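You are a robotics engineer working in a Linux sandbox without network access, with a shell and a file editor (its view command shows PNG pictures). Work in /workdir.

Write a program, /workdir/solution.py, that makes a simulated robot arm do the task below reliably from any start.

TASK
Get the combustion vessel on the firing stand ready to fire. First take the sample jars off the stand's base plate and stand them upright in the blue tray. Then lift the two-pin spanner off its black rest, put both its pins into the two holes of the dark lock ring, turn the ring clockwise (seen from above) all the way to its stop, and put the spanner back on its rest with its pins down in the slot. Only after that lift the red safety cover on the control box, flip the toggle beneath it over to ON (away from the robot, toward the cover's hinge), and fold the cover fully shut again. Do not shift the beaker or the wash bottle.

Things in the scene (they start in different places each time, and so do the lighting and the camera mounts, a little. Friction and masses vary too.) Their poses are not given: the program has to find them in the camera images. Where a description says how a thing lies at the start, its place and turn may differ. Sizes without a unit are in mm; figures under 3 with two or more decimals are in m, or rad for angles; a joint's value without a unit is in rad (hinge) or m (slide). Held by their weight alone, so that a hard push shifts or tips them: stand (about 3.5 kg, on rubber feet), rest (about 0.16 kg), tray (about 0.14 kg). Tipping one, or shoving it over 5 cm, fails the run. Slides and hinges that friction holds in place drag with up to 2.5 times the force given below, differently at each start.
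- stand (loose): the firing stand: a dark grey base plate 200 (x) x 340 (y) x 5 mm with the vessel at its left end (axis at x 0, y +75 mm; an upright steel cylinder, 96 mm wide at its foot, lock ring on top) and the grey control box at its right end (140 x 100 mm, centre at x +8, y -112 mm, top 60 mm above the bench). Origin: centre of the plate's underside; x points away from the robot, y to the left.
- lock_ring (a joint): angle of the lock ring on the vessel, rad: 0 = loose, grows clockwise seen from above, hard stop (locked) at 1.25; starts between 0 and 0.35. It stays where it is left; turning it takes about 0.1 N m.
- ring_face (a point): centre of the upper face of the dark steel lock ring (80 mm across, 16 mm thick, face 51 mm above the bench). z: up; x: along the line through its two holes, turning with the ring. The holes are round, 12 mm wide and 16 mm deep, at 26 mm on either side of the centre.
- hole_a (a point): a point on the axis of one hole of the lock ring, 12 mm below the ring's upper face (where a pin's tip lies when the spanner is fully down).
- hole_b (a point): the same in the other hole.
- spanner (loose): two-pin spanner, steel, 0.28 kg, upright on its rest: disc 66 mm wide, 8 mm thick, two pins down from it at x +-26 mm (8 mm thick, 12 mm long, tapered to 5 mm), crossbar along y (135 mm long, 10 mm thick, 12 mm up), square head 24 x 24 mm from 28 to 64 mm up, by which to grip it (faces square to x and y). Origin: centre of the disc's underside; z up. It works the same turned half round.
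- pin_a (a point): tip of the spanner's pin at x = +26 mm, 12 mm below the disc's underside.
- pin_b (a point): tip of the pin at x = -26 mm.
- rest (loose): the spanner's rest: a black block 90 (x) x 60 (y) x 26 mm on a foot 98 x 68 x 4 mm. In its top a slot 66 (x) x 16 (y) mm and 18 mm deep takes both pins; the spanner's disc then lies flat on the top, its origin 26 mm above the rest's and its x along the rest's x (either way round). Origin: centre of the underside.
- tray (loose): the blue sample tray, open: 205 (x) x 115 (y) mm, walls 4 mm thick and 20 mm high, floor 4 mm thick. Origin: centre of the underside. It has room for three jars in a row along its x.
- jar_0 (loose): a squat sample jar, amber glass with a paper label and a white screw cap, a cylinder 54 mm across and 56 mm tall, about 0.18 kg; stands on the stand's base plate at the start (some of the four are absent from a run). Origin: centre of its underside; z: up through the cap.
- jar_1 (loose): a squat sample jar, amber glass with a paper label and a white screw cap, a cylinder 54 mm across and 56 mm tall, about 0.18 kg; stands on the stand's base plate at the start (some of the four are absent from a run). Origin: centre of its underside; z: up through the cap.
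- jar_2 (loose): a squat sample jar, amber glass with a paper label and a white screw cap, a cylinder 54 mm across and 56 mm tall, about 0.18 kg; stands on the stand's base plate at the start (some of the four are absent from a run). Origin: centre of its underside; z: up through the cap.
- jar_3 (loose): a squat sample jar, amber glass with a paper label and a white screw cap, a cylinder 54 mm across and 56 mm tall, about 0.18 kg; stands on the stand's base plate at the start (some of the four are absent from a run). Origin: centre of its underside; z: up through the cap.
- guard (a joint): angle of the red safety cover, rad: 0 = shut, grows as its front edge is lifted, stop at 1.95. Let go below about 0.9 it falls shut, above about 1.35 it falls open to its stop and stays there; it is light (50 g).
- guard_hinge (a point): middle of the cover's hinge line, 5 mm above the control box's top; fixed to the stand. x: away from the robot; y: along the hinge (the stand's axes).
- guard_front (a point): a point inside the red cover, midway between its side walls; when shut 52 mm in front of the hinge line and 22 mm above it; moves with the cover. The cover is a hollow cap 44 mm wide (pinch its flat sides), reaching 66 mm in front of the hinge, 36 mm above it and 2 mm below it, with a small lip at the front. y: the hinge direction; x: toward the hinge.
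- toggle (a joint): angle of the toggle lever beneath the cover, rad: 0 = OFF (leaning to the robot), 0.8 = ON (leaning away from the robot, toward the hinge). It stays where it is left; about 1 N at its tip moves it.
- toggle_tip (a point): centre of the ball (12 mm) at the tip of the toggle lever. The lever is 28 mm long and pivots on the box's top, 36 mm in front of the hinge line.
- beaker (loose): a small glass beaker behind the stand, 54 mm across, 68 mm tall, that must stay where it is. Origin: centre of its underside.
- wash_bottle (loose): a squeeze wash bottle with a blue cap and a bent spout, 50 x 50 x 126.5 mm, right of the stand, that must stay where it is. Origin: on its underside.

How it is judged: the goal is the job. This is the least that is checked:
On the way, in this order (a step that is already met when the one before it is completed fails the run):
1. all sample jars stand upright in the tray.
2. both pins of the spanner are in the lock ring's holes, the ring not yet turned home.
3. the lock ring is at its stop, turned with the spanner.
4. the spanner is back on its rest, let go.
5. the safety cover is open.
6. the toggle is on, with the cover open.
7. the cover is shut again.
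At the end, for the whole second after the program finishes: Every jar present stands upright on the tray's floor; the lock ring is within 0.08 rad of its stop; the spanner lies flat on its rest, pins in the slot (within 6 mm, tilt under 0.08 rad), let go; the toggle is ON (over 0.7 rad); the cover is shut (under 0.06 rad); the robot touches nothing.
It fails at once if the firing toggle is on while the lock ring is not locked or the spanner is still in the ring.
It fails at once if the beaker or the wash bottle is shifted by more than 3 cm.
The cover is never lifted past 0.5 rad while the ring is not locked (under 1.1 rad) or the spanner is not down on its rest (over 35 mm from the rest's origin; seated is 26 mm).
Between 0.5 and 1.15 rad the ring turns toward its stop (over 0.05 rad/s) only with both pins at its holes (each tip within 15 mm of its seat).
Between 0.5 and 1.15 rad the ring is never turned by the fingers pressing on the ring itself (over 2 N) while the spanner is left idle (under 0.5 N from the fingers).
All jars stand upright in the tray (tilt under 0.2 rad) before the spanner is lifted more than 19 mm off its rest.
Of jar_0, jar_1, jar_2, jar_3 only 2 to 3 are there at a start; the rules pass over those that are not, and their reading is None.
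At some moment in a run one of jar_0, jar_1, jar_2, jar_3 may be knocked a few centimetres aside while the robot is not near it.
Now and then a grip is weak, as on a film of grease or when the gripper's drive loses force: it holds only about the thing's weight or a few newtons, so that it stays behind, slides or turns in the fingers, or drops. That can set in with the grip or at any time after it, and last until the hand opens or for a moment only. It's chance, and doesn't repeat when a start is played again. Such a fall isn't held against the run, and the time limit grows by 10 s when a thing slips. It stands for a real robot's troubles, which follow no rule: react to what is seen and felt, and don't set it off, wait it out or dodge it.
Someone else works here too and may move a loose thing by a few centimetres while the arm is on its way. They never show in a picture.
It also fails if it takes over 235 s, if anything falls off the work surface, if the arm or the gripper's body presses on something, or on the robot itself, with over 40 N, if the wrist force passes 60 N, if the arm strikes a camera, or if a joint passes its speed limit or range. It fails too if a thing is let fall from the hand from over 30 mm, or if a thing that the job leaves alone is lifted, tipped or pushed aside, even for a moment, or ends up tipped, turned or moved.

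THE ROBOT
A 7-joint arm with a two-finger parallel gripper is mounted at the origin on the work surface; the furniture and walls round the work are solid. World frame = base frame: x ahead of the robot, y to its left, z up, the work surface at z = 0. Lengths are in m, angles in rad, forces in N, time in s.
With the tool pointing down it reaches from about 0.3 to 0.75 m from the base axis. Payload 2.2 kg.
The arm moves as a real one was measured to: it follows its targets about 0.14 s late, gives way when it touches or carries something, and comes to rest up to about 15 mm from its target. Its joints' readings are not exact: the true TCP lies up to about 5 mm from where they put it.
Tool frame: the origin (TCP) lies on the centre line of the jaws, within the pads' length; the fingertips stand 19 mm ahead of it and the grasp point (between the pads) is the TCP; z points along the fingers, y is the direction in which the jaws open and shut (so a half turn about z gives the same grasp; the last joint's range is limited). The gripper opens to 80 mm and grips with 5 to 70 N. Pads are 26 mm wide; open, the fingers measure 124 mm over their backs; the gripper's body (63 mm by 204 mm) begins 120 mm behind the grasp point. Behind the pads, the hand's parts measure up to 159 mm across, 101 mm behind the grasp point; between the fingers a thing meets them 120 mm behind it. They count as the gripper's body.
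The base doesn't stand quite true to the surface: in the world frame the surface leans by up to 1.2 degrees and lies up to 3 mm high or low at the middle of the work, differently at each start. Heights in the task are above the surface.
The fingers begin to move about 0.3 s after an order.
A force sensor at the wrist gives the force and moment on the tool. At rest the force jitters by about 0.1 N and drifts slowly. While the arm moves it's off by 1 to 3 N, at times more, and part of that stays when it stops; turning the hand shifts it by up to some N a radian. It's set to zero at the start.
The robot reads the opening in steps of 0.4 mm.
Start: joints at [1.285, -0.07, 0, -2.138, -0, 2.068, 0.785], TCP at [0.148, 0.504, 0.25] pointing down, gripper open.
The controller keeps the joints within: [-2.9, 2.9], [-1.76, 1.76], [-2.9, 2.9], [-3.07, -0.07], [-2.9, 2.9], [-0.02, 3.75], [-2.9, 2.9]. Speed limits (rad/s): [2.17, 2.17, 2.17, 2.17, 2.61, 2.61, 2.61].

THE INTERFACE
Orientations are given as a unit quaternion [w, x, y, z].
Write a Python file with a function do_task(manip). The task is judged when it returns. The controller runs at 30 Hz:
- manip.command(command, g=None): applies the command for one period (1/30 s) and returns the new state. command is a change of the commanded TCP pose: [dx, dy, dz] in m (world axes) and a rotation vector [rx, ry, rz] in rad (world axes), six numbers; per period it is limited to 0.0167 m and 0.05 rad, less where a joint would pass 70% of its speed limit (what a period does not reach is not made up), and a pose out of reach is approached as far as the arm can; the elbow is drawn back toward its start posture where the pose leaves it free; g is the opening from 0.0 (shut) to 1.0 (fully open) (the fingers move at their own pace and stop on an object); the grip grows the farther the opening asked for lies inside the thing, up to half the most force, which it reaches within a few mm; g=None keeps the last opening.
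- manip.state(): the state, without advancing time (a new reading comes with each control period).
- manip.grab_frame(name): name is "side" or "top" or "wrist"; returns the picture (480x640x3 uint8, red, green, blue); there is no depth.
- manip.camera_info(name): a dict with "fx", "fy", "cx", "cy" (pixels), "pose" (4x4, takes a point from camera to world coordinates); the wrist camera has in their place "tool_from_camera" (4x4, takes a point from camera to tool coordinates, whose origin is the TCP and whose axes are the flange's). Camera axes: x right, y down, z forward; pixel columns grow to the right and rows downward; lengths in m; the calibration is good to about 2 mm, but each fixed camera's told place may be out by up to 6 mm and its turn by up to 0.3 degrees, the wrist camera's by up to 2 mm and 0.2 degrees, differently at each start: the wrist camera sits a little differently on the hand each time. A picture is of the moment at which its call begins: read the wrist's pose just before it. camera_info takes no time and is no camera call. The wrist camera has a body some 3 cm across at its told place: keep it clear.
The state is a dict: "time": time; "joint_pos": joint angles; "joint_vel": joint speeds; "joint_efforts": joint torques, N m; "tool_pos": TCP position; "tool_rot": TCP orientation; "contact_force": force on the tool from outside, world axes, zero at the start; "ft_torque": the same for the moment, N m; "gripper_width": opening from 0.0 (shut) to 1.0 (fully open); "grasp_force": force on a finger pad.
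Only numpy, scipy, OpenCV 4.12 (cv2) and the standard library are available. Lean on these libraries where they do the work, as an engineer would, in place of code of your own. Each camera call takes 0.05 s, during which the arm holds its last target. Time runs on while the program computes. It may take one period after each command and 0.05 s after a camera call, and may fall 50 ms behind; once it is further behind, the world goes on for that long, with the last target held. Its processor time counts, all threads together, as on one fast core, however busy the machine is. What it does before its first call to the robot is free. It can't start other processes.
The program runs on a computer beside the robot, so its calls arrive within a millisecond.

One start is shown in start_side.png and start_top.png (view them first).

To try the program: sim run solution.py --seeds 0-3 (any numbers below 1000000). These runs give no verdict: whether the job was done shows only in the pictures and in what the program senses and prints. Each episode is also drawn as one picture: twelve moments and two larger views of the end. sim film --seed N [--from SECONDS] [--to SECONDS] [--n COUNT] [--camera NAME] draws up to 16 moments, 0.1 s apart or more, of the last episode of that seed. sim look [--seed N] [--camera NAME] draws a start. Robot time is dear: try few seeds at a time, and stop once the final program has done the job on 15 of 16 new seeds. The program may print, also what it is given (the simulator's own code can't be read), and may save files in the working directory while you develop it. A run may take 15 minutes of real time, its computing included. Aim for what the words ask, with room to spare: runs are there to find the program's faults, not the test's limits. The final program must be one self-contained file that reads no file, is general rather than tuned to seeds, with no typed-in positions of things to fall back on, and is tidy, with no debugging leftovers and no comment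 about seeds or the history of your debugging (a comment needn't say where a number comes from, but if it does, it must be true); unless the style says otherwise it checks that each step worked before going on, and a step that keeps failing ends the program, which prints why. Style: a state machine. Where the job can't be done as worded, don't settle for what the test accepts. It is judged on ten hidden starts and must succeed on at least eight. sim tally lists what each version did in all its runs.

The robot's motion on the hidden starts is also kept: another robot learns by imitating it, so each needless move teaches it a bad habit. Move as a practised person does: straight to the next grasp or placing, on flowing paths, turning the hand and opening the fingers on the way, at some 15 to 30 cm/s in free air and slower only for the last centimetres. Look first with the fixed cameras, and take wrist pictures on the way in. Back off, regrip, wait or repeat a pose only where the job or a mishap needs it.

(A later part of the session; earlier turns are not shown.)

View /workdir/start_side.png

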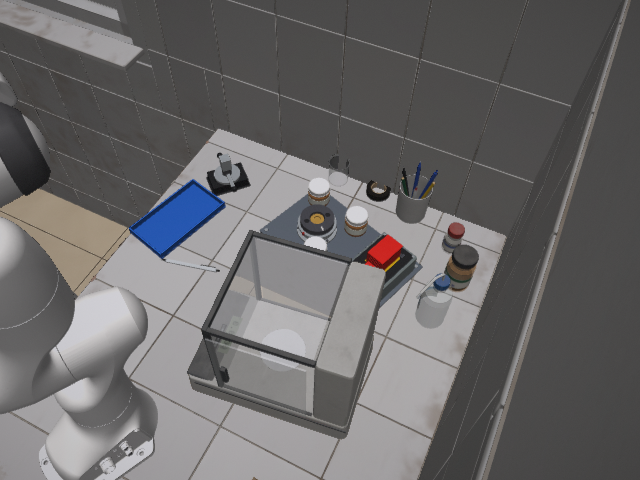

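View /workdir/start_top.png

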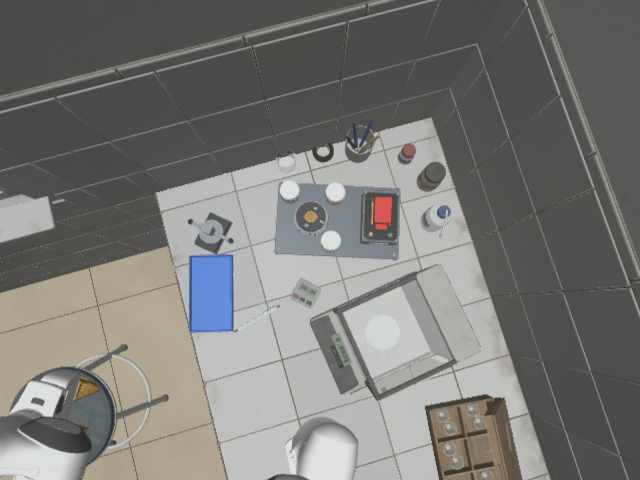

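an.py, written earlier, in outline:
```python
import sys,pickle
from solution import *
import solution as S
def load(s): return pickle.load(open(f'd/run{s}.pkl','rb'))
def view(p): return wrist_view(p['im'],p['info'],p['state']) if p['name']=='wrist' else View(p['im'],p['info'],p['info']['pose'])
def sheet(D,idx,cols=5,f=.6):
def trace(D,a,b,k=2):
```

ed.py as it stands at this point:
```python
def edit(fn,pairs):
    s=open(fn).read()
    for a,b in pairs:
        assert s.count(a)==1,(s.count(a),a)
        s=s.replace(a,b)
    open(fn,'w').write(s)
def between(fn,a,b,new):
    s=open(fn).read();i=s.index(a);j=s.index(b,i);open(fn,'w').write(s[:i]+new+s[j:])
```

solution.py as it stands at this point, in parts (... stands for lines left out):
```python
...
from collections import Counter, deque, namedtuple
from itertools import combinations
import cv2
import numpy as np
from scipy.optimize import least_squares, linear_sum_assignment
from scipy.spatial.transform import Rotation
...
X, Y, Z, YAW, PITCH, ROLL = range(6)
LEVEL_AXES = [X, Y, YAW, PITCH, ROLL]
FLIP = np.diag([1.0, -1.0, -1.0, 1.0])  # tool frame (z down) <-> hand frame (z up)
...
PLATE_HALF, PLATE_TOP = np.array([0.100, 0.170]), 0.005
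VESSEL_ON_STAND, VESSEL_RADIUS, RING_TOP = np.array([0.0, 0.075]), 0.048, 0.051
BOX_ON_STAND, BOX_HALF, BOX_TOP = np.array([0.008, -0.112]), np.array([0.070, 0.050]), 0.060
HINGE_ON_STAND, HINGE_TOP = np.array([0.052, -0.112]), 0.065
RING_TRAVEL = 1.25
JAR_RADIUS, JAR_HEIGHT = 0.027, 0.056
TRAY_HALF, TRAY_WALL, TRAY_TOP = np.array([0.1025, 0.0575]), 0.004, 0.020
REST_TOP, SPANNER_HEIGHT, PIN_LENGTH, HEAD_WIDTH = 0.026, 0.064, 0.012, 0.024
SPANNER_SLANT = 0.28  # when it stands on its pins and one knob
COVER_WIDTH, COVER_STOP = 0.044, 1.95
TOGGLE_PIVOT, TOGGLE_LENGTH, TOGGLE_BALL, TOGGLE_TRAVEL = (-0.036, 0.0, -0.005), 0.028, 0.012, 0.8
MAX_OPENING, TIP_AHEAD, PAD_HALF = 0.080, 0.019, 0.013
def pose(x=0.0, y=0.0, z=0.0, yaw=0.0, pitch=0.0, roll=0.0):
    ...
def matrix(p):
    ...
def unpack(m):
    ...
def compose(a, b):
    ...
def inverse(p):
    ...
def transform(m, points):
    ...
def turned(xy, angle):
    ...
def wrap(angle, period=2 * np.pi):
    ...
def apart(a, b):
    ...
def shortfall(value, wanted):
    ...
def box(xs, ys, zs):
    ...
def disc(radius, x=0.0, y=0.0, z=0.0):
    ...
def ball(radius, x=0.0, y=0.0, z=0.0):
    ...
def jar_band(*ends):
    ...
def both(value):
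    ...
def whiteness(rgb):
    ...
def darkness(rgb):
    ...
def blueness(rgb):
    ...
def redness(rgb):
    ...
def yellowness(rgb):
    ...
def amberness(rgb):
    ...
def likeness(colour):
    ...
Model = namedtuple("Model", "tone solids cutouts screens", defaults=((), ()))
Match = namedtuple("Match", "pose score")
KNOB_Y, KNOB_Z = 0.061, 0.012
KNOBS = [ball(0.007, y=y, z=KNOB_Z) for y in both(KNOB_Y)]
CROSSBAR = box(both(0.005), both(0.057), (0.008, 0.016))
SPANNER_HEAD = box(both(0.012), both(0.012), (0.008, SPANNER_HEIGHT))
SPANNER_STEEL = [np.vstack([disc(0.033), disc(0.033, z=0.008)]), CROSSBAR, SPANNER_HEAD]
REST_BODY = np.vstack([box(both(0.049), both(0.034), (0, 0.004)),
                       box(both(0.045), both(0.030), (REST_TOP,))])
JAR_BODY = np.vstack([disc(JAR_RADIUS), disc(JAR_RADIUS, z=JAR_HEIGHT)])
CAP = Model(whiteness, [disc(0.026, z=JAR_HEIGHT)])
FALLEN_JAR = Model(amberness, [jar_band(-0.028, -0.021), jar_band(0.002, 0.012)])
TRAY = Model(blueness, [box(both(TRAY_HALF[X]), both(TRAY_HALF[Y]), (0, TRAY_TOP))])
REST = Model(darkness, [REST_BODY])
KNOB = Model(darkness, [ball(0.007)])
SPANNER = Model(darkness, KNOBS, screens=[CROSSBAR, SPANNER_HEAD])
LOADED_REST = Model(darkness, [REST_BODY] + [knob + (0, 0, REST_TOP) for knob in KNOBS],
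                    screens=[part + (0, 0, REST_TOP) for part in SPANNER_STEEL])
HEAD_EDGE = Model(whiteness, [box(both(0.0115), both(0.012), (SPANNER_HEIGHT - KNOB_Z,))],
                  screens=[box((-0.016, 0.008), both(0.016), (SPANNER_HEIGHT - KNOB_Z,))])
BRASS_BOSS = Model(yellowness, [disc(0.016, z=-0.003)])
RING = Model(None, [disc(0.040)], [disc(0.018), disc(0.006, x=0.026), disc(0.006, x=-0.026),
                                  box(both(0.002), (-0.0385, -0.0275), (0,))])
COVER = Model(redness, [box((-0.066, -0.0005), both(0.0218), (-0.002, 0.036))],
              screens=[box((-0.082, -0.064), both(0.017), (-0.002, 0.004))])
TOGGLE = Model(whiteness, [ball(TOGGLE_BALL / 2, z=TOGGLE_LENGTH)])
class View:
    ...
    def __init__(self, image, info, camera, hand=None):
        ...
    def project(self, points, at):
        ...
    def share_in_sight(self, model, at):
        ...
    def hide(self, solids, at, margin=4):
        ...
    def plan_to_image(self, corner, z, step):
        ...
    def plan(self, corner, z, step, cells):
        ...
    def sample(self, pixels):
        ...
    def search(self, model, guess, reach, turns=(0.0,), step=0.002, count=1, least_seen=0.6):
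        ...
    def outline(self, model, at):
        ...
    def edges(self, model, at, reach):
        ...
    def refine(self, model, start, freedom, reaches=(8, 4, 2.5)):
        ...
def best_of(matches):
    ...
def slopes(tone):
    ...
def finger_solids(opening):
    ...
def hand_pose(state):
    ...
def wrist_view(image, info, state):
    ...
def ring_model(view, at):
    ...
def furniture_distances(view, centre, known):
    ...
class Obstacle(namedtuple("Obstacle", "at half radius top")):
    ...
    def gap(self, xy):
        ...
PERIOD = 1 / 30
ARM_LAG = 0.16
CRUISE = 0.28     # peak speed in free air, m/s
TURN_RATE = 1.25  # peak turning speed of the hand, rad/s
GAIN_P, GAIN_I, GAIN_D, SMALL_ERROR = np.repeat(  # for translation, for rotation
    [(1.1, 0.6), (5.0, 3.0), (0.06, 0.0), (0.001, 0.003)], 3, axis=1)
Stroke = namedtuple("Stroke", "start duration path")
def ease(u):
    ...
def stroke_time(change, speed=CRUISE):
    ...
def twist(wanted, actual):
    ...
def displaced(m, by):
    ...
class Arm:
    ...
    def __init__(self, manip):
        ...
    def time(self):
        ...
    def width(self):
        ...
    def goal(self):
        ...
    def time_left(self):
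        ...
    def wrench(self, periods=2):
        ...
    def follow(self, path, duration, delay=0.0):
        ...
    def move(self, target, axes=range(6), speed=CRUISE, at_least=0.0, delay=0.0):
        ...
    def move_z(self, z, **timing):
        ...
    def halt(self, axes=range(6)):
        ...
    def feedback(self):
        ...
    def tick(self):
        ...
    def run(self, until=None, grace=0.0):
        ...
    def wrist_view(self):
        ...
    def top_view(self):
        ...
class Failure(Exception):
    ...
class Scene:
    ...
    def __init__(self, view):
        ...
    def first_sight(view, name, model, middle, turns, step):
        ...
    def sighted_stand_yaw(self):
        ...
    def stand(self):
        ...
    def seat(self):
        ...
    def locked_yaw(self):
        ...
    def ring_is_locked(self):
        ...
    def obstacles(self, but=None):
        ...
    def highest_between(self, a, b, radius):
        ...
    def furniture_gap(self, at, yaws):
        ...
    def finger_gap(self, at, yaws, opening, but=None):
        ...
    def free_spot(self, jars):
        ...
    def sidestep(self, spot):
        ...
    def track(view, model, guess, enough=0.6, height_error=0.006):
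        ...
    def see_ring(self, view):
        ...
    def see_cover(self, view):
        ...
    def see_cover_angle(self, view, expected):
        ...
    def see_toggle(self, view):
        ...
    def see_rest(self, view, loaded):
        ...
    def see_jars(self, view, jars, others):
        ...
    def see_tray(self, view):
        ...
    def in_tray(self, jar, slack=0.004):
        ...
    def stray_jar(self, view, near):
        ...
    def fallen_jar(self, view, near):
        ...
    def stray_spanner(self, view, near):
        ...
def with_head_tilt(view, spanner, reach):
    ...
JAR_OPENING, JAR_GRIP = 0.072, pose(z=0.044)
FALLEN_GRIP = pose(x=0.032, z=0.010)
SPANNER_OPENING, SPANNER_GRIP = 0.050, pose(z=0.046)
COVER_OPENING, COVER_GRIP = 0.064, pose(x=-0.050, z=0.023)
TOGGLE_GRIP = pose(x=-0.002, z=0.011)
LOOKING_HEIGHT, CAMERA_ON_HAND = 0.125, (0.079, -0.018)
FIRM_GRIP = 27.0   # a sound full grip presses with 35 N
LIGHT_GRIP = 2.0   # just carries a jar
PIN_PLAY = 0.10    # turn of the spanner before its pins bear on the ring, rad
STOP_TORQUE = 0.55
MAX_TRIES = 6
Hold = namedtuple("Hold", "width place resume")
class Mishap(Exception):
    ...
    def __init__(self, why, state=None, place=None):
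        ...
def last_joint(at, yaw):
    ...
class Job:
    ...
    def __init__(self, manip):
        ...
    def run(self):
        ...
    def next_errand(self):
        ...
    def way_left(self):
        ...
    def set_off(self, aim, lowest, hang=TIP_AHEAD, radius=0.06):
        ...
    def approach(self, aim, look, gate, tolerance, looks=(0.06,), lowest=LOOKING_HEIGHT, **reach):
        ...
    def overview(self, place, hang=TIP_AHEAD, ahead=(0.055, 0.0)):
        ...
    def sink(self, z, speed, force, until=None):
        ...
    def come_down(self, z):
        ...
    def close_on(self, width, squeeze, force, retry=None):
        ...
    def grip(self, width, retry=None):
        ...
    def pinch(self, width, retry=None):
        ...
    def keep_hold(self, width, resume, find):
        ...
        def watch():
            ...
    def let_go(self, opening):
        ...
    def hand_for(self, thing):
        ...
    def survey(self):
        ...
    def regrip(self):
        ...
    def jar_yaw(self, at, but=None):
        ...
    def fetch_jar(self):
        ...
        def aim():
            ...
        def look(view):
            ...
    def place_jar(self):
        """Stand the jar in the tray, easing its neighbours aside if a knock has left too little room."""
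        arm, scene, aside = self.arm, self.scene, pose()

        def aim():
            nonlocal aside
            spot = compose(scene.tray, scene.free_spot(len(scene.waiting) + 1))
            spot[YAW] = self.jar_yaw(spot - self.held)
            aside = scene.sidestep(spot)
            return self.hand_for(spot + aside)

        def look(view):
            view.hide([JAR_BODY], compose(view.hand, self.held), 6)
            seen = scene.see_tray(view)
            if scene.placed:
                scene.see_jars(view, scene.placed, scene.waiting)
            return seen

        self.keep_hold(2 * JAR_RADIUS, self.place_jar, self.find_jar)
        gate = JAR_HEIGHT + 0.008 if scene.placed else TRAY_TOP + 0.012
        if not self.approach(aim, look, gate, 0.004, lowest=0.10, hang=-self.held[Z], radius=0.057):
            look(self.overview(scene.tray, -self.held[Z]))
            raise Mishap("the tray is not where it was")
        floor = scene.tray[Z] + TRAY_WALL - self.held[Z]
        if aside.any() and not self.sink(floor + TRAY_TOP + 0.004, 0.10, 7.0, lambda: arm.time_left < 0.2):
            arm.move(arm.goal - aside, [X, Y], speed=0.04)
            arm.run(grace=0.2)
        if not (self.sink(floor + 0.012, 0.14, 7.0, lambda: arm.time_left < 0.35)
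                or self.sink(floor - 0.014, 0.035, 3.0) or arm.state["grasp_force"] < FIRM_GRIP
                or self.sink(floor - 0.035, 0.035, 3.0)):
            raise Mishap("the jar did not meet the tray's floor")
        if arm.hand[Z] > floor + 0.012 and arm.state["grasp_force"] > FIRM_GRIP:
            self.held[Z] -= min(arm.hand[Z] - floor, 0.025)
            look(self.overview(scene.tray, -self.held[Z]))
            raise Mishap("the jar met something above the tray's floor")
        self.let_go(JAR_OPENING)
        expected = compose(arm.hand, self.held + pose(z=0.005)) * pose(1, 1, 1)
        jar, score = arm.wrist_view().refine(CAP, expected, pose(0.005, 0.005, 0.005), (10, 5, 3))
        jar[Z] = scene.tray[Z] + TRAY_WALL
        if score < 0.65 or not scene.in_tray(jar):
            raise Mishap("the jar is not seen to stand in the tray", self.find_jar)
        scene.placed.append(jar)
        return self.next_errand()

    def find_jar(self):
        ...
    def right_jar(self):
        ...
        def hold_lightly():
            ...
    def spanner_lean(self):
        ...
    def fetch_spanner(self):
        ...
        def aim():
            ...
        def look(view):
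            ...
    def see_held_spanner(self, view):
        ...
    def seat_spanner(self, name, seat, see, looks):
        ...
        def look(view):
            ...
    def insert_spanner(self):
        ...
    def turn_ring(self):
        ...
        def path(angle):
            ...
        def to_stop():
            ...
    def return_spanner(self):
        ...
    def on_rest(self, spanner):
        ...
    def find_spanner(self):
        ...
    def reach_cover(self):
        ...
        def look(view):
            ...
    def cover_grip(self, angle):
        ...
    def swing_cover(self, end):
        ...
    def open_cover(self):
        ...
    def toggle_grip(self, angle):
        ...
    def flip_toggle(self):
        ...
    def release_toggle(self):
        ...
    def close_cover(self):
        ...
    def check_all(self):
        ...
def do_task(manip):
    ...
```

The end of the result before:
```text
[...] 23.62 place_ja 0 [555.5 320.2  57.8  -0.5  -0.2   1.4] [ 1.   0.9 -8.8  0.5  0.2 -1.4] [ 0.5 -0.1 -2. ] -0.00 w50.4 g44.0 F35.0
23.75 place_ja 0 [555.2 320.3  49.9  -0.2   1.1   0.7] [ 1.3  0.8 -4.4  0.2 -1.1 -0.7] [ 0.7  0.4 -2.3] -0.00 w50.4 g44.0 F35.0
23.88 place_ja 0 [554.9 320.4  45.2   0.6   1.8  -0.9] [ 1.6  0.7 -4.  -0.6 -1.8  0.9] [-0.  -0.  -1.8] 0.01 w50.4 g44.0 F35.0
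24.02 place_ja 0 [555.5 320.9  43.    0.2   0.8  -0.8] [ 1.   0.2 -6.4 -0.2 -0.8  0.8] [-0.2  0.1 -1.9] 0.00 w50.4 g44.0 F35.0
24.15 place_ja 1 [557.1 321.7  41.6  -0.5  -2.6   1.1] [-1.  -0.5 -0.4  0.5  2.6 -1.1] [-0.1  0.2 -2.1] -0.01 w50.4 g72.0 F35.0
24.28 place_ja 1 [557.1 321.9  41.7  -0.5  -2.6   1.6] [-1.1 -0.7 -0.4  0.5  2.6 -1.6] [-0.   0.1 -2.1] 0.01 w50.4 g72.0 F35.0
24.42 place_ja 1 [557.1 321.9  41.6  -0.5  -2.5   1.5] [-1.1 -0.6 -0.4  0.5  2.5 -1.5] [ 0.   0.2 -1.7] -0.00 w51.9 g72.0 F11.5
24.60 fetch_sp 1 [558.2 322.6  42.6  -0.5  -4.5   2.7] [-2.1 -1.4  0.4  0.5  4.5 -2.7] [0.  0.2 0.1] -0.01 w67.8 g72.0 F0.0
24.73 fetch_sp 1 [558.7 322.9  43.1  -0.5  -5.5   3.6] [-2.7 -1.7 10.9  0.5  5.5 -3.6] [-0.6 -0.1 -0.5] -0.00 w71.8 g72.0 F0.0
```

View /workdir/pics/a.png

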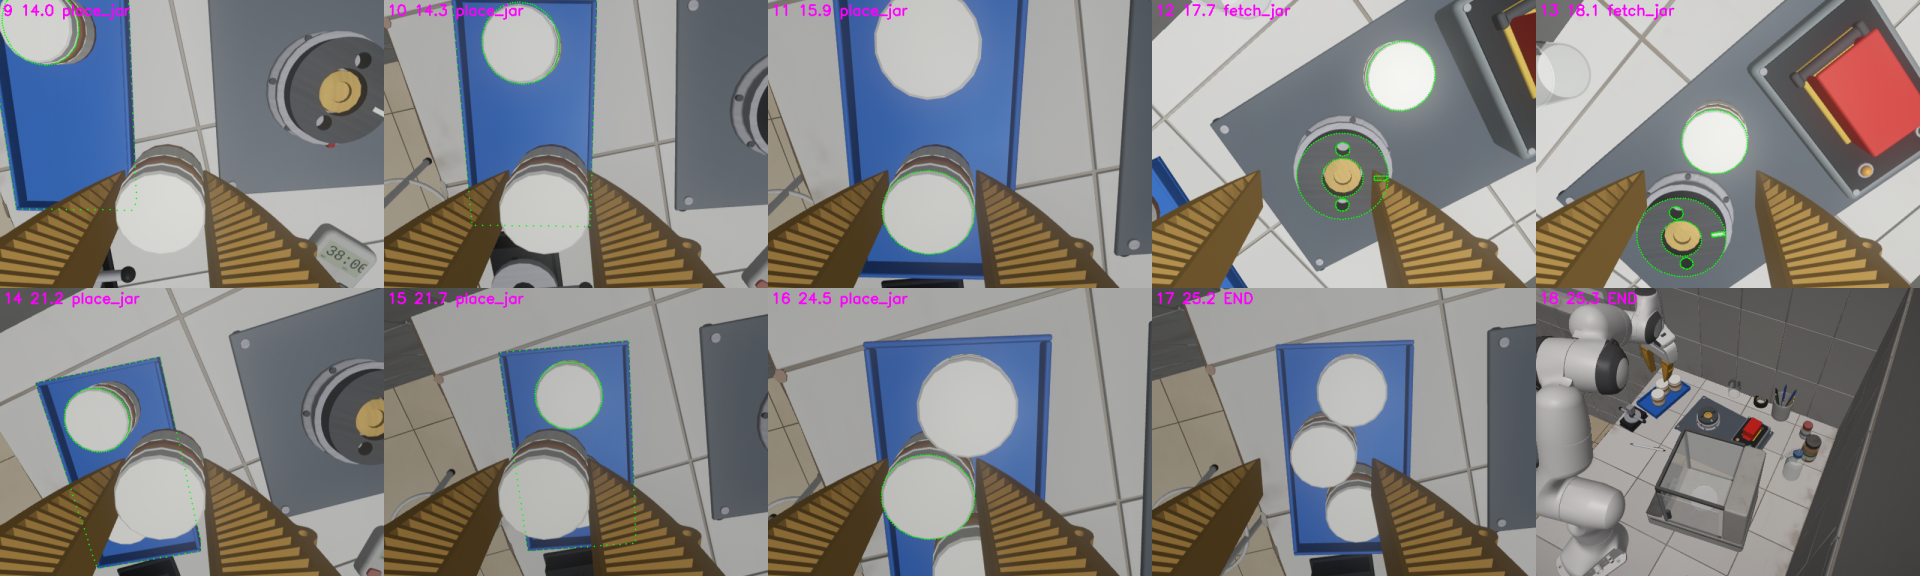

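```bash
cd /workdir && cat > t_c.py <<'EOF'
from an import *
ims=[]
for s in (14,5,6,7,8,9,10,11,12,13):
  D=load(s)
  for i,p in enumerate(D['pics']):
    if p['phase']=='place_jar' and p['state']['gripper_width']*80>54:
        h=hand_pose(p['state']);v=view(p)
        f=p['fits'][0] if p['fits'] else (0,h,0);print(s,i,(compose(inverse(h),f[1])*1e3).round(1)[:3],round(f[2],2),end=' | ')
        g=compose(h,pose(z=-.044))*pose(1,1,1)
        r=v.search(CAP,g,.016)[0];m=v.refine(CAP,r.pose,pose(.005,.005,.005),(6,3));print(round(r.score,2),(compose(inverse(h),r.pose)*1e3).round(1)[:3],(compose(inverse(h),m.pose)*1e3).round(1)[:3],round(m.score,2))
D=load(14);sheet(D,[4,5,6],3,1)
EOF
python3 t_c.py
```

View /workdir/pics/a.png

```text
14 5 [  0.    0.3 -38.9] 0.46 | 0.9 [ -0.   -2.8 -44. ] [ -0.9  -0.8 -45.8] 1.0
14 11 [ -4.1  -0.9 -45. ] 1.0 | 0.89 [ -6.1  -1.7 -44. ] [ -8.4  -0.2 -50.7] 0.96
14 16 [ -1.3  -1.1 -43.8] 0.99 | 0.78 [ -2.  -0. -44.] [ -1.3  -1.  -43.8] 0.99
5 5 [  1.7  -1.8 -48. ] 1.0 | 0.94 [  4.1  -1.8 -44. ] [  1.8  -1.8 -47.9] 0.99
5 10 [ -2.7  -1.8 -41.8] 1.0 | 0.92 [ -4.   -0.2 -44. ] [ -2.7  -1.8 -41.9] 1.0
6 5 [ -0.5  -1.4 -39.5] 1.0 | 0.95 [ -4.1  -1.8 -44. ] [ -4.4  -0.9 -44.6] 0.95
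6 10 [ -1.6  -1.6 -46.9] 0.99 | 0.95 [  1.8  -2.2 -44. ] [  5.1  -3.1 -37.3] 0.8
6 15 [ -0.6  -1.2 -42.9] 0.88 | 0.89 [ -0.2  -2.  -44. ] [ -0.6  -1.2 -42.9] 0.88
7 5 [ -0.2  -0.8 -41.7] 1.0 | 0.94 [ -2.    0.2 -44. ] [ -0.2  -0.8 -41.7] 1.0
7 10 [ -1.   -0.1 -45.7] 1.0 | 0.96 [  2.   -0.2 -44. ] [  6.   -1.4 -35.9] 0.79
8 5 [ -2.1  -0.2 -40.2] 1.0 | 0.92 [ -4.   2. -44.] [ -2.3   0.1 -40.8] 0.83
8 10 [ -1.2   0.2 -47.1] 1.0 | 0.95 [  2.   0. -44.] [  5.3  -1.2 -37.8] 0.77
8 15 [  2.7  -1.3 -37.4] 0.88 | 0.85 [  0.  -0. -44.] [  2.7  -1.3 -37.5] 0.88
8 21 [  3.5  -1.5 -40.4] 0.9 | 0.79 [  2.   -0.2 -44. ] [  3.5  -1.5 -40.3] 0.9
9 5 [  3.9  -3.1 -31.2] 0.83 | 0.95 [ -6.   -0.3 -44. ] [ -3.5  -1.7 -41.1] 1.0
9 11 [  3.1  -2.8 -40.7] 0.81 | 0.93 [ -0.  -2. -44.] [ -3.7  -1.3 -50.5] 0.99
9 17 [  2.   -0.7 -40.4] 0.99 | 0.9 [  2.  -0. -44.] [  1.9  -0.6 -40.6] 0.96
11 5 [ -1.2  -1.8 -43.3] 0.47 | 0.9 [ -8.   0. -44.] [ -4.9  -0.9 -40.9] 0.97
11 10 [ -1.8  -0.5 -43.3] 0.56 | 0.93 [ -4.    0.2 -44. ] [ -0.3  -0.8 -39.2] 0.96
11 15 [ -3.5  -1.1 -43.1] 0.92 | 0.71 [ -2.   0. -44.] [ -4.6  -0.8 -45.3] 0.96
12 5 [ -3.8  -0.3 -43.5] 1.0 | 0.89 [ -4.3   1.4 -44. ] [ -3.9  -0.3 -43.5] 1.0
12 10 [ -1.9  -0.  -45.1] 1.0 | 0.9 [  2.   -0.2 -44. ] [  5.2  -1.4 -35.6] 0.78
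13 5 [ -2.1  -2.4 -42.8] 0.94 | 0.96 [ -2.4  -3.8 -44. ] [ -3.2  -2.1 -45.1] 0.97
13 10 [ -0.7  -1.6 -43.5] 1.0 | 0.96 [ -0.2  -2.  -44. ] [ -0.2  -1.7 -42.6] 1.0
13 15 [ -0.6  -1.2 -42.8] 0.45 | 0.89 [ -0.4  -4.  -44. ] [ -3.6  -2.  -47.7] 0.93
```

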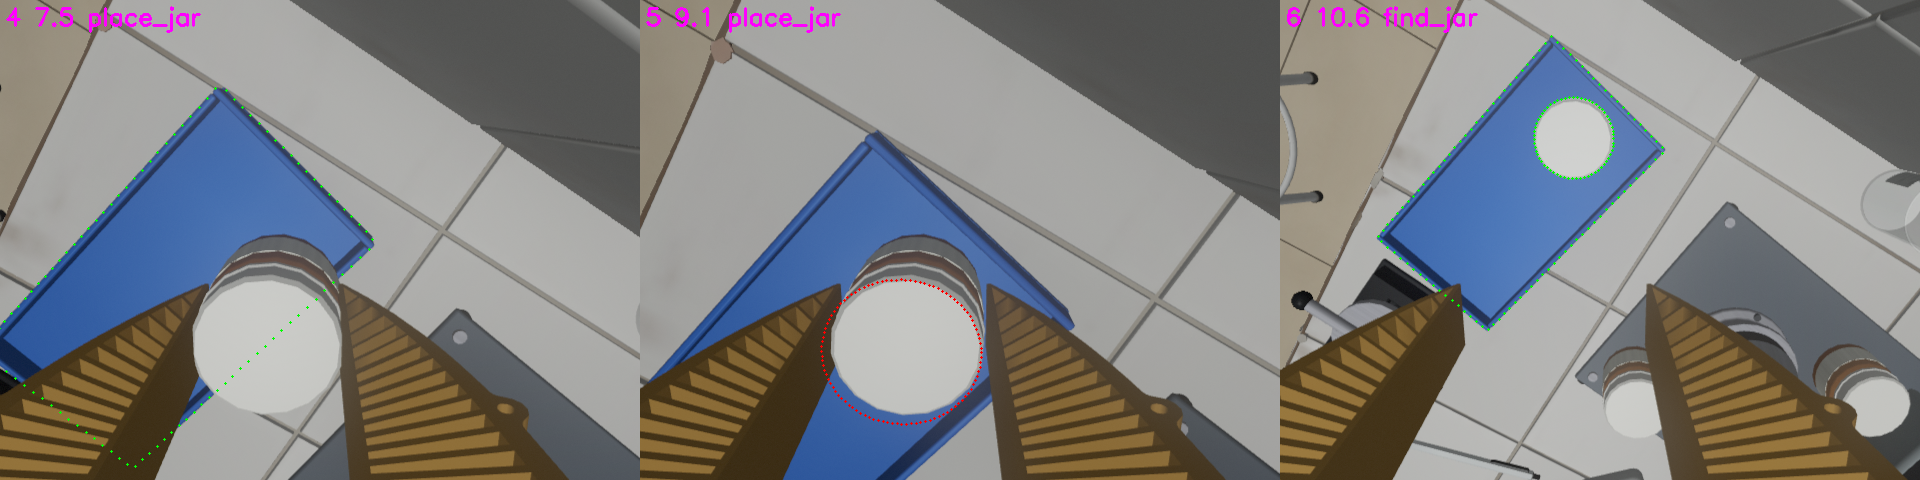

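```bash
cd /workdir && cat > e15.py <<'EOF'
from ed import *
between('p4.py','        expected = compose(arm.hand, self.held + pose(z=0.005))','            raise Mishap("the jar is not seen to stand','''        view = arm.wrist_view()
        jar = view.search(CAP, compose(arm.hand, self.held) * pose(1, 1, 1), 0.016)[0].pose
        upright = view.refine(CAP, jar, pose(0.005, 0.005, 0.005), (6, 3)).score > 0.65
        jar[Z] = scene.tray[Z] + TRAY_WALL
        if not (upright and scene.in_tray(jar)):
''')
EOF
python3 e15.py; cat p1.py p2.py p3.py p4.py > solution.py; awk 'length>105{print FNR": "length": "$0}' solution.py; sed -n '/^# -* the job/,$p' solution.py
```

```text
242: 107:                 in_sight = np.maximum(cv2.matchTemplate(seen, weight, cv2.TM_CCORR), least_seen * in_sight)
248: 106:             shift = pose((col - span) * step, (row - span) * step, 0, turns[scores[:, row, col].argmax()])
555: 110:         self.rest = self.first_sight(view, "spanner", LOADED_REST, middle, np.arange(-0.9, 0.91, 0.15), 0.003)
627: 110:         return cv2.remap(self.map, cells, None, cv2.INTER_LINEAR, borderMode=cv2.BORDER_REPLICATE).min(axis=1)
638: 111:         behind_stand = Obstacle(compose(self.stand, pose(x=PLATE_HALF[X] + 0.1)), (0.065, PLATE_HALF[Y]), 0, 0)
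650: 107:                 gaps = np.minimum(gaps, np.linalg.norm(plans[:, i] - plans[:, j], axis=1) - 2 * JAR_RADIUS)
679: 106:         in_full_view = view.share_in_sight(RING, self.ring) > 0.85  # else its height is not to be trusted
713: 106:             fit = view.refine(COVER, self.hinge + pose(pitch=angle), pose(0.001, 0.001, 0.001, pitch=0.2))
783: 108:         """A jar on its side, told by its amber bands; seen from straight above, the wider is at the cap."""
789: 109:         return best_of(view.refine(FALLEN_JAR, way, pose(0.005, 0.005, 0, 0.1), (6, 3)) for way in ways).pose
929: 106:         arm.run(lambda: self.way_left() < 2 * tolerance and arm.reference[Z] - arm.goal[Z] < 6 * tolerance
930: 111:                 and np.hypot(*arm.error[:2]) < tolerance and np.abs(arm.error[3:]).max() < 10 * tolerance, 2.0)
1034: 109:                 + reluctance * np.abs(yaws - self.arm.goal[YAW]) + 0.7 * np.abs(yaws - self.scene.tray[YAW]))
1082: 107:         if aside.any() and not self.sink(floor + TRAY_TOP + 0.004, 0.10, 7.0, lambda: arm.time_left < 0.2):
1122: 110:         """Lift a fallen jar by a light pinch on its cap's rim, so that it swings upright, and set it down."""
1158: 108:         return leans[np.argmin(np.abs(leans) + 40 * shortfall(-joint, -2.78) + 500 * shortfall(gap, 0.010))]
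1248: 106:         self.seat_spanner("rest", lambda: scene.seat, lambda view: scene.see_rest(view, loaded=False), ())
1286: 107:         if not self.approach(lambda: self.cover_grip(0.0), look, 0.042, 0.005, (0.18, 0.05), lowest=0.145):
1321: 108:         return compose(pose(*compose(pivot, pose(z=TOGGLE_LENGTH))[:3], self.scene.hinge[YAW]), TOGGLE_GRIP)
# ---------------------------------------------------------------- the job

# Opening of the fingers on the way in, and place of the TCP on the thing.
JAR_OPENING, JAR_GRIP = 0.072, pose(z=0.044)
FALLEN_GRIP = pose(x=0.032, z=0.010)
SPANNER_OPENING, SPANNER_GRIP = 0.050, pose(z=0.046)
COVER_OPENING, COVER_GRIP = 0.064, pose(x=-0.050, z=0.023)
TOGGLE_GRIP = pose(x=-0.002, z=0.011)
LOOKING_HEIGHT, CAMERA_ON_HAND = 0.125, (0.079, -0.018)
FIRM_GRIP = 27.0   # a sound full grip presses with 35 N
LIGHT_GRIP = 2.0   # just carries a jar
PIN_PLAY = 0.10    # turn of the spanner before its pins bear on the ring, rad
STOP_TORQUE = 0.55
MAX_TRIES = 6
Hold = namedtuple("Hold", "width place resume")


class Mishap(Exception):
    """A step went wrong in a way that the given state (default: the same one) can put right.

    place is where to look for a thing that has gone astray (default: under the hand).
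    """

    def __init__(self, why, state=None, place=None):
        super().__init__(why)
        self.state, self.place = state, place


def last_joint(at, yaw):
    """Angle of the arm's last joint with the hand pointing down."""
    return np.pi / 4 + np.arctan2(at[Y], at[X]) - yaw


class Job:
    """The state machine. Each state is a method that returns the next state, or None at the end."""

    def __init__(self, manip):
        self.arm = Arm(manip)
        self.scene = None
        self.held = None   # pose of the carried thing in the hand frame
        self.hold = None   # where the carried thing last had support
        self.lost_at = None  # where to look for a thing that has gone astray
        self.spanner_astray = False
        self.ring_turned = False
        self.toggle_on = False

    def run(self):
        state, mishaps = self.survey, Counter()
        while state:
            try:
                state = state()
            except Mishap as mishap:
                print(f"{self.arm.time:.1f} s, {state.__name__}: {mishap}")
                mishaps[state] += 1
                if mishaps[state] >= MAX_TRIES:
                    raise Failure(f"{state.__name__} keeps failing: {mishap}") from None
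                self.lost_at = self.arm.hand.copy() if mishap.place is None else mishap.place
                self.arm.watch = None
                self.arm.halt([Z])
                state = mishap.state or state

    def next_errand(self):
        if self.scene.waiting:
            return self.fetch_jar
        if not self.ring_turned or self.spanner_astray:
            return self.fetch_spanner
        return self.check_all if self.toggle_on else self.reach_cover

    # -- moves shared by the states

    def way_left(self):
        left = self.arm.goal - self.arm.reference
        return max(np.hypot(left[X], left[Y]), 0.08 * abs(left[YAW]))

    def set_off(self, aim, lowest, hang=TIP_AHEAD, radius=0.06):
        """Start to rise and, once clear, to cross over to above the aim.

        hang and radius say how far the hand and its load reach below and round the TCP.
        """
        arm = self.arm
        clear = self.scene.highest_between(arm.hand, aim, radius) + hang
        height = max(lowest, clear + 0.02)
        arm.move_z(height, at_least=stroke_time(aim - arm.goal) if arm.goal[Z] > height else 0.0)
        lifted = min(arm.hand[Z] + 0.006, height - 0.015)
        arm.run(lambda: arm.reference[Z] > clear - 0.02 and arm.hand[Z] > lifted, 1.0)
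        arm.compliant = False
        arm.move(aim, LEVEL_AXES)

    def approach(self, aim, look, gate, tolerance, looks=(0.06,), lowest=LOOKING_HEIGHT, **reach):
        """Sweep over to the pose aim() and start down, correcting by look(view) on the way in.

        Pictures are taken at the distances in looks and on arrival. Returns True once the hand
        is lined up and sinking to gate m above the aim, False if no picture showed the thing.
        """
        arm = self.arm
        self.set_off(aim(), max(lowest, aim()[Z] + gate), **reach)
        seen = False
        for distance in looks:
            arm.run(lambda: self.way_left() < distance)
            seen = look(arm.wrist_view()) or seen
            arm.move(aim(), LEVEL_AXES, at_least=min(arm.time_left, 0.6))
            arm.tick()
        arm.run(lambda: self.way_left() < 0.03)
        arm.move_z(aim()[Z] + gate)
        for _ in range(3):
            arm.run(lambda: self.way_left() < 0.006)
            if not (look(arm.wrist_view()) or seen):
                return False
            correction = apart(aim(), arm.goal)
            arm.move(aim() + pose(z=gate))
            arm.tick()
            if correction < 0.01:
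                break
        arm.run(lambda: self.way_left() < 2 * tolerance and arm.reference[Z] - arm.goal[Z] < 6 * tolerance
                and np.hypot(*arm.error[:2]) < tolerance and np.abs(arm.error[3:]).max() < 10 * tolerance, 2.0)
        return True

    def overview(self, place, hang=TIP_AHEAD, ahead=(0.055, 0.0)):
        """Rise to where a place, so far ahead of the hand, is in clear view and take a picture."""
        arm = self.arm
        yaw = np.clip(arm.hand[YAW], -0.6, 0.9)
        self.set_off(pose(*place[:2] - turned(np.array(ahead), yaw), 0, yaw), 0.23, hang)
        arm.run(grace=0.3)
        return arm.wrist_view()

    def sink(self, z, speed, force, until=None):
        """Go down to z; True if something pushes back with the given force before that."""
        arm = self.arm
        before = arm.wrench(8)[Z]
        arm.move_z(z, speed=speed)
        arm.run(lambda: arm.wrench()[Z] - before > force or (until and until()), 0.3)
        touched = arm.wrench()[Z] - before > force
        if touched:
            arm.compliant = True
            arm.halt([X, Y, Z])
        return touched

    def come_down(self, z):
        """Lower the open fingers round a thing; returns just in time to order them shut."""
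        if self.sink(z, 0.12, 7.0, lambda: self.arm.time_left < 0.12):
            raise Mishap("the fingers came down on something")

    def close_on(self, width, squeeze, force, retry=None):
        """Close the fingers to squeeze m inside a thing and wait for the force on the pads."""
        arm = self.arm
        arm.opening = width - squeeze
        before = arm.wrench(8)[Z]
        arm.run(lambda: arm.width < width + 0.004 or arm.wrench()[Z] - before > 10.0, 1.2)
        arm.compliant = True
        if arm.width > width + 0.004:
            raise Mishap("the fingers are caught on something", retry)
        arm.run(lambda: arm.state["grasp_force"] >= force and arm.width < width + 0.0005, 0.6)
        if abs(arm.width - width) > 0.005 or arm.state["grasp_force"] < min(force, 1.0):
            raise Mishap("the fingers did not close on the thing", retry)

    def grip(self, width, retry=None):
        self.close_on(width, 0.010, 15.0, retry)

    def pinch(self, width, retry=None):
        """Hold so lightly that the thing can pivot between the pads."""
        self.close_on(width, 0.00055, 2.0, retry)

    def keep_hold(self, width, resume, find):
        """Watch the grip: renew it if it weakens before the thing is away, find the thing if lost."""
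        arm = self.arm
        supported = arm.compliant
        self.hold = Hold(width, arm.hand.copy(), resume)
        forces = deque([np.inf], maxlen=2)

        def watch():
            nonlocal supported
            supported = supported and apart(arm.hand, self.hold.place) < 0.005
            forces.append(arm.state["grasp_force"])
            if arm.width < width - 0.0055:
                raise Mishap("the thing slipped out of the fingers", find)
            if supported and max(forces) < FIRM_GRIP:
                raise Mishap("the grip is weak", self.regrip)

        arm.watch = watch

    def let_go(self, opening):
        """Order the fingers open and wait until they are off the thing."""
        arm = self.arm
        arm.watch, arm.opening = None, opening
        free = min(arm.width + 0.004, opening - 0.002)
        arm.run(lambda: arm.width > free, 1.2)

    def hand_for(self, thing):
        """The hand pose that puts the carried thing at the given pose."""
        hand = compose(thing, inverse(self.held))
        hand[YAW] = thing[YAW] + wrap(hand[YAW] - thing[YAW])
        return hand

    # -- first look

    def survey(self):
        self.scene = Scene(self.arm.top_view())
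        return self.next_errand()

    def regrip(self):
        """Set the thing back on its support and take a fresh hold."""
        arm, hold = self.arm, self.hold
        arm.move(hold.place, [X, Y])
        self.sink(hold.place[Z], 0.08, 7.0, lambda: arm.time_left < 0.2)
        self.let_go(hold.width + 0.012)
        self.grip(hold.width, self.find_jar if hold.width > HEAD_WIDTH else self.find_spanner)
        self.held[Z] += hold.place[Z] - arm.hand[Z]
        return hold.resume

    # -- jars

    def jar_yaw(self, at, but=None):
        """The hand's yaw at a jar: clear of everything first, then with the least turning."""
        yaws = np.arange(-1.8, 3.8, 0.05)
        yaws = yaws[np.abs(last_joint(at, yaws)) < 2.6]
        reluctance = 1.5 if apart(self.arm.goal, at) < 0.02 else 0.4
        cost = ((shortfall(self.scene.finger_gap(at, yaws, JAR_OPENING, but), 0.012) / 0.004) ** 2
                + (shortfall(self.scene.furniture_gap(at, yaws), 0.016) / 0.006) ** 2
                + reluctance * np.abs(yaws - self.arm.goal[YAW]) + 0.7 * np.abs(yaws - self.scene.tray[YAW]))
        return yaws[cost.argmin()]

    def fetch_jar(self):
        arm, scene = self.arm, self.scene
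        jar = min(scene.waiting, key=lambda j: apart(j, scene.tray))

        def aim():
            return jar + JAR_GRIP + pose(yaw=self.jar_yaw(jar + JAR_GRIP, jar))

        def look(view):
            scene.see_ring(view)
            return any(j is jar for j in scene.see_jars(view, scene.waiting, scene.placed))

        self.let_go(JAR_OPENING)
        if not self.approach(aim, look, JAR_HEIGHT - JAR_GRIP[Z] + TIP_AHEAD + 0.010, 0.005):
            scene.waiting = [j for j in scene.waiting if j is not jar]
            raise Mishap("the jar is not where it was", self.find_jar)
        self.come_down(aim()[Z])
        self.grip(2 * JAR_RADIUS)
        self.held = compose(inverse(arm.hand), jar) * pose(1, 0, 1)
        scene.waiting = [j for j in scene.waiting if j is not jar]
        return self.place_jar

    def place_jar(self):
        """Stand the jar in the tray, easing its neighbours aside if a knock has left too little room."""
        arm, scene, aside = self.arm, self.scene, pose()

        def aim():
            nonlocal aside
            spot = compose(scene.tray, scene.free_spot(len(scene.waiting) + 1))
            spot[YAW] = self.jar_yaw(spot - self.held)
            aside = scene.sidestep(spot)
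            return self.hand_for(spot + aside)

        def look(view):
            view.hide([JAR_BODY], compose(view.hand, self.held), 6)
            seen = scene.see_tray(view)
            if scene.placed:
                scene.see_jars(view, scene.placed, scene.waiting)
            return seen

        self.keep_hold(2 * JAR_RADIUS, self.place_jar, self.find_jar)
        gate = JAR_HEIGHT + 0.008 if scene.placed else TRAY_TOP + 0.012
        if not self.approach(aim, look, gate, 0.004, lowest=0.10, hang=-self.held[Z], radius=0.057):
            look(self.overview(scene.tray, -self.held[Z]))
            raise Mishap("the tray is not where it was")
        floor = scene.tray[Z] + TRAY_WALL - self.held[Z]
        if aside.any() and not self.sink(floor + TRAY_TOP + 0.004, 0.10, 7.0, lambda: arm.time_left < 0.2):
            arm.move(arm.goal - aside, [X, Y], speed=0.04)
            arm.run(grace=0.2)
        if not (self.sink(floor + 0.012, 0.14, 7.0, lambda: arm.time_left < 0.35)
                or self.sink(floor - 0.014, 0.035, 3.0) or arm.state["grasp_force"] < FIRM_GRIP
                or self.sink(floor - 0.035, 0.035, 3.0)):
            raise Mishap("the jar did not meet the tray's floor")
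        if arm.hand[Z] > floor + 0.012 and arm.state["grasp_force"] > FIRM_GRIP:
            self.held[Z] -= min(arm.hand[Z] - floor, 0.025)
            look(self.overview(scene.tray, -self.held[Z]))
            raise Mishap("the jar met something above the tray's floor")
        self.let_go(JAR_OPENING)
        view = arm.wrist_view()
        jar = view.search(CAP, compose(arm.hand, self.held) * pose(1, 1, 1), 0.016)[0].pose
        upright = view.refine(CAP, jar, pose(0.005, 0.005, 0.005), (6, 3)).score > 0.65
        jar[Z] = scene.tray[Z] + TRAY_WALL
        if not (upright and scene.in_tray(jar)):
            raise Mishap("the jar is not seen to stand in the tray", self.find_jar)
        scene.placed.append(jar)
        return self.next_errand()

    def find_jar(self):
        """Look for a jar that is unaccounted for: where it went missing, then along its way."""
        scene = self.scene
        self.let_go(JAR_OPENING)
        for place in (self.lost_at, scene.tray, (scene.tray + scene.ring) / 2, scene.ring):
            view = self.overview(place)
            scene.see_tray(view)
            if scene.placed:
                scene.see_jars(view, scene.placed, scene.waiting)
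            jar = scene.stray_jar(view, place)
            if jar is not None:
                (scene.placed if scene.in_tray(jar) else scene.waiting).append(jar)
                return self.next_errand()
            jar = scene.fallen_jar(view, place)
            if jar is not None:
                raise Mishap("the jar has fallen over", self.right_jar, jar)
        raise Failure("a jar is missing and is not to be seen anywhere")

    def right_jar(self):
        """Lift a fallen jar by a light pinch on its cap's rim, so that it swings upright, and set it down."""
        arm, scene = self.arm, self.scene

        def hold_lightly():
            arm.opening += 0.00025 * PERIOD * (arm.state["grasp_force"] - LIGHT_GRIP)

        jar = scene.fallen_jar(self.overview(self.lost_at, ahead=CAMERA_ON_HAND), self.lost_at)
        if jar is None:
            raise Mishap("the fallen jar has rolled on", self.find_jar)
        grip = compose(jar, FALLEN_GRIP)
        yaws = grip[YAW] + np.pi * np.arange(-1, 2)
        yaws = yaws[(np.abs(last_joint(grip, yaws)) < 2.7) & (scene.furniture_gap(grip, yaws) > 0.005)]
        if not len(yaws):
            raise Failure("a jar has fallen over where the hand cannot get at it")
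        grip[YAW] = yaws[np.abs(yaws - arm.goal[YAW]).argmin()]
        self.approach(lambda: grip, lambda view: True, JAR_RADIUS + TIP_AHEAD, 0.003, ())
        self.come_down(grip[Z])
        self.close_on(2 * JAR_RADIUS, 0.001, 0.0, self.find_jar)
        arm.watch = hold_lightly
        arm.run(lambda: arm.state["grasp_force"] > 0.8 * LIGHT_GRIP, 4.0)
        standing = pose(*jar[:2], grip[Z] + JAR_HEIGHT / 2)
        arm.move(standing + pose(z=0.020), [X, Y, Z], speed=0.07)
        arm.run(grace=0.3)
        self.sink(standing[Z] - 0.020, 0.04, 2.5)
        self.let_go(JAR_OPENING)
        self.lost_at = jar
        return self.find_jar

    # -- spanner and ring

    def spanner_lean(self):
        """Lean of the hand on the spanner's head. Leaning forward spares the last joint's range
        at the end of the turn; leaning back keeps the camera off a wall behind the rest."""
        scene, leans = self.scene, np.arange(-0.2, 0.21, 0.01)
        joint = last_joint(scene.ring, scene.locked_yaw - PIN_PLAY - 0.05) - 1.5 * leans
        gap = scene.furniture_gap(scene.spanner, [scene.spanner[YAW]])[0] - 0.17 * leans
        return leans[np.argmin(np.abs(leans) + 40 * shortfall(-joint, -2.78) + 500 * shortfall(gap, 0.010))]

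    def fetch_spanner(self):
        arm, scene = self.arm, self.scene
        lean = pose(pitch=self.spanner_lean())

        def aim():
            return compose(scene.spanner, SPANNER_GRIP + lean)

        def look(view):
            arm.opening = SPANNER_OPENING
            return self.spanner_astray or scene.see_rest(view, loaded=True)

        if arm.opening < SPANNER_OPENING:
            self.let_go(SPANNER_OPENING)
        if not self.approach(aim, look, SPANNER_HEIGHT - SPANNER_GRIP[Z] + TIP_AHEAD + 0.010, 0.005):
            raise Mishap("the spanner is not where it was", self.find_spanner)
        self.come_down(aim()[Z])
        self.grip(HEAD_WIDTH, self.find_spanner)
        self.held = compose(inverse(arm.hand), scene.spanner) * pose(1, 0, 1, pitch=1)
        scene.spanner = None
        return self.return_spanner if self.ring_turned else self.insert_spanner

    def see_held_spanner(self, view):
        """Measure how the spanner sits in the fingers, then mask it in the picture."""
        spanner, score = view.refine(SPANNER, compose(view.hand, self.held),
                                     pose(0.005, 0.003, 0.008, 0.03), (14, 6, 2.5))
        if score > 0.5:
            self.held = compose(inverse(view.hand), with_head_tilt(view, spanner, 12))
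        view.hide(SPANNER_STEEL + KNOBS, compose(view.hand, self.held))

    def seat_spanner(self, name, seat, see, looks):
        """Carry the spanner to the pose seat() and lower its pins until its disc lies there."""
        arm = self.arm

        def look(view):
            self.see_held_spanner(view)
            return see(view)

        hang = PIN_LENGTH - self.held[Z]
        if not self.approach(lambda: self.hand_for(seat()), look, PIN_LENGTH + 0.010, 0.002, looks,
                             hang=hang, radius=0.085):
            look(self.overview(seat(), hang))
            raise Mishap(f"the {name} is not where it was")
        down = self.hand_for(seat())[Z]
        touched = self.sink(down - 0.012, 0.045, 4.5)
        if not touched and arm.state["grasp_force"] < FIRM_GRIP:
            self.hold = self.hold._replace(place=arm.hand + pose(z=down - arm.hand[Z]))
            raise Mishap("the spanner slides in the fingers", self.regrip)
        if not touched or arm.hand[Z] > down + 0.006:
            look(self.overview(seat(), hang))
            raise Mishap(f"the pins did not go into the {name}")

    def insert_spanner(self):
        scene = self.scene
        self.keep_hold(HEAD_WIDTH, self.insert_spanner, self.find_spanner)
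        self.seat_spanner("ring", lambda: scene.ring, scene.see_ring, (0.09, 0.04))
        return self.turn_ring

    def turn_ring(self):
        arm, scene = self.arm, self.scene
        self.keep_hold(HEAD_WIDTH, self.turn_ring, self.find_spanner)
        start, axis = arm.goal, compose(arm.hand, self.held)[:2]

        def path(angle):
            return pose(*axis + turned(start[:2] - axis, -angle), yaw=-angle)

        def to_stop():
            return wrap(compose(arm.hand, self.held)[YAW] - scene.locked_yaw) + PIN_PLAY

        before = arm.wrench(4)[5]
        brisk = max(to_stop() - 0.10, 0.0)
        duration = max(1.7 * brisk, 0.1)
        scene.ring_measured = False
        arm.follow(lambda u: path(u * brisk), duration)
        arm.follow(lambda u: path(brisk + u * 0.26), 1.5, delay=0.7 * duration)
        try:
            stopped = arm.run(lambda: arm.wrench()[5] - before > STOP_TORQUE, 0.3)
        finally:
            scene.ring[YAW] = scene.locked_yaw + max(to_stop(), 0.0)
        arm.halt([YAW])
        arm.move(arm.goal + pose(yaw=0.04), [YAW])
        if not stopped or to_stop() > 0.12:
            raise Mishap("the ring's stop was not felt where it should be", self.insert_spanner)
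        self.ring_turned = True
        return self.return_spanner

    def return_spanner(self):
        arm, scene = self.arm, self.scene
        self.keep_hold(HEAD_WIDTH, self.return_spanner, self.find_spanner)
        self.seat_spanner("rest", lambda: scene.seat, lambda view: scene.see_rest(view, loaded=False), ())
        self.let_go(COVER_OPENING)
        scene.spanner, self.spanner_astray = scene.seat, False
        spanner, score = arm.wrist_view().refine(SPANNER, scene.seat, pose(0.005, 0.005, 0.005, 0.05))
        if score < 0.5 or not self.on_rest(spanner):
            raise Mishap("the spanner does not lie on its rest", self.find_spanner)
        return self.next_errand()

    def on_rest(self, spanner):
        seat = self.scene.seat
        return apart(spanner, seat) < 0.005 and abs(spanner[Z] - seat[Z]) < 0.006

    def find_spanner(self):
        """Look for the spanner: where it went missing, then along its way."""
        scene = self.scene
        self.let_go(SPANNER_OPENING)
        for place in (self.lost_at, (scene.ring + scene.rest) / 2, scene.ring, scene.rest):
            view = self.overview(place)
            scene.spanner = scene.stray_spanner(view, place)
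            if scene.spanner is not None:
                break
        else:
            raise Failure("the spanner is not to be seen with its head up anywhere")
        view.hide(SPANNER_STEEL + KNOBS, scene.spanner)
        scene.see_rest(view, loaded=False)
        self.spanner_astray = not self.on_rest(scene.spanner)
        return self.next_errand()

    # -- cover and toggle

    def reach_cover(self):
        scene = self.scene

        def look(view):
            scene.see_ring(view)
            return scene.see_cover(view)

        self.let_go(COVER_OPENING)
        if not self.approach(lambda: self.cover_grip(0.0), look, 0.042, 0.005, (0.18, 0.05), lowest=0.145):
            look(self.overview(scene.hinge))
            raise Mishap("the cover is not where it was")
        if not scene.ring_is_locked():
            if not scene.see_ring(self.overview(scene.ring)) or scene.ring_is_locked():
                raise Mishap("the ring was not clearly seen on the way")
            self.ring_turned = False
            raise Mishap("the ring is short of its stop", self.fetch_spanner)
        return self.open_cover

    def cover_grip(self, angle):
        grip = compose(self.scene.hinge + pose(pitch=angle), COVER_GRIP)
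        return pose(*grip[:3], self.scene.hinge[YAW])

    def swing_cover(self, end):
        """Pinch the cover, which the open fingers straddle, and carry it round its hinge."""
        arm, start = self.arm, self.scene.cover
        self.let_go(COVER_OPENING)
        arm.run(lambda: arm.width > COVER_WIDTH + 0.006, 1.0)
        arm.compliant = False
        arm.move(self.cover_grip(start), speed=0.18)
        arm.run(lambda: arm.time_left < 0.15)
        self.pinch(COVER_WIDTH)
        arm.follow(lambda u: self.cover_grip(start + u * (end - start)), 1.6)
        arm.run(grace=0.1)
        arm.halt([X, Y, Z])
        self.let_go(COVER_OPENING)
        arm.compliant = False

    def open_cover(self):
        self.swing_cover(COVER_STOP)
        return self.flip_toggle

    def toggle_grip(self, angle):
        pivot = compose(self.scene.hinge, pose(*TOGGLE_PIVOT, pitch=angle - TOGGLE_TRAVEL / 2))
        return compose(pose(*compose(pivot, pose(z=TOGGLE_LENGTH))[:3], self.scene.hinge[YAW]), TOGGLE_GRIP)

    def flip_toggle(self):
        """Pinch the toggle's ball and push it over until its stop is felt."""
        arm, scene = self.arm, self.scene
        arm.compliant = False
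        arm.move(self.toggle_grip(scene.toggle), speed=0.18)
        arm.run(lambda: self.way_left() < 0.04)
        if not scene.see_cover_angle(arm.wrist_view(), COVER_STOP) or scene.cover < 1.7:
            raise Mishap("the cover did not stay open", self.open_cover)
        self.close_on(TOGGLE_BALL, 0.0045, 2.5, self.release_toggle)
        before = arm.wrench(4)[:2]
        forward = turned(np.array([1.0, 0.0]), scene.hinge[YAW])
        arm.move(compose(self.toggle_grip(TOGGLE_TRAVEL), pose(x=0.013)), speed=0.07)
        arm.run(lambda: (before - arm.wrench()[:2]) @ forward > 5.5, 0.2)
        arm.halt([X, Y])
        return self.release_toggle

    def release_toggle(self):
        arm, scene = self.arm, self.scene
        self.let_go(COVER_OPENING)
        arm.run(lambda: arm.width > 0.036, 1.0)
        if not scene.see_toggle(arm.wrist_view()) or scene.toggle < 0.72:
            raise Mishap("the toggle is not seen to be on", self.flip_toggle)
        self.toggle_on = True
        return self.close_cover

    def close_cover(self):
        arm, scene = self.arm, self.scene
        self.swing_cover(-0.08)
        arm.move_z(arm.goal[Z] + 0.07)
        arm.run()
        if not scene.see_cover_angle(arm.wrist_view(), 0.0) or scene.cover > 0.2:
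            raise Mishap("the cover is not shut")
        return self.check_all

    def check_all(self):
        """See from above that nothing was upset while the hand was at the control box."""
        scene, view = self.scene, self.arm.top_view()
        if not scene.see_tray(view):
            raise Mishap("the tray is not to be seen")
        standing = [j for j in scene.see_jars(view, scene.placed, []) if scene.in_tray(j, 0.007)]
        if len(standing) < len(scene.placed):
            scene.placed = standing
            raise Mishap("a jar no longer stands in the tray", self.find_jar, scene.tray)
        if not scene.see_rest(view, loaded=True):
            raise Mishap("the spanner is no longer on its rest", self.find_spanner, scene.rest)
        print(f"{self.arm.time:.1f} s: ready to fire")
        return None


def do_task(manip):
    try:
        Job(manip).run()
    except Failure as failure:
        print(f"Stopped: {failure}")
```

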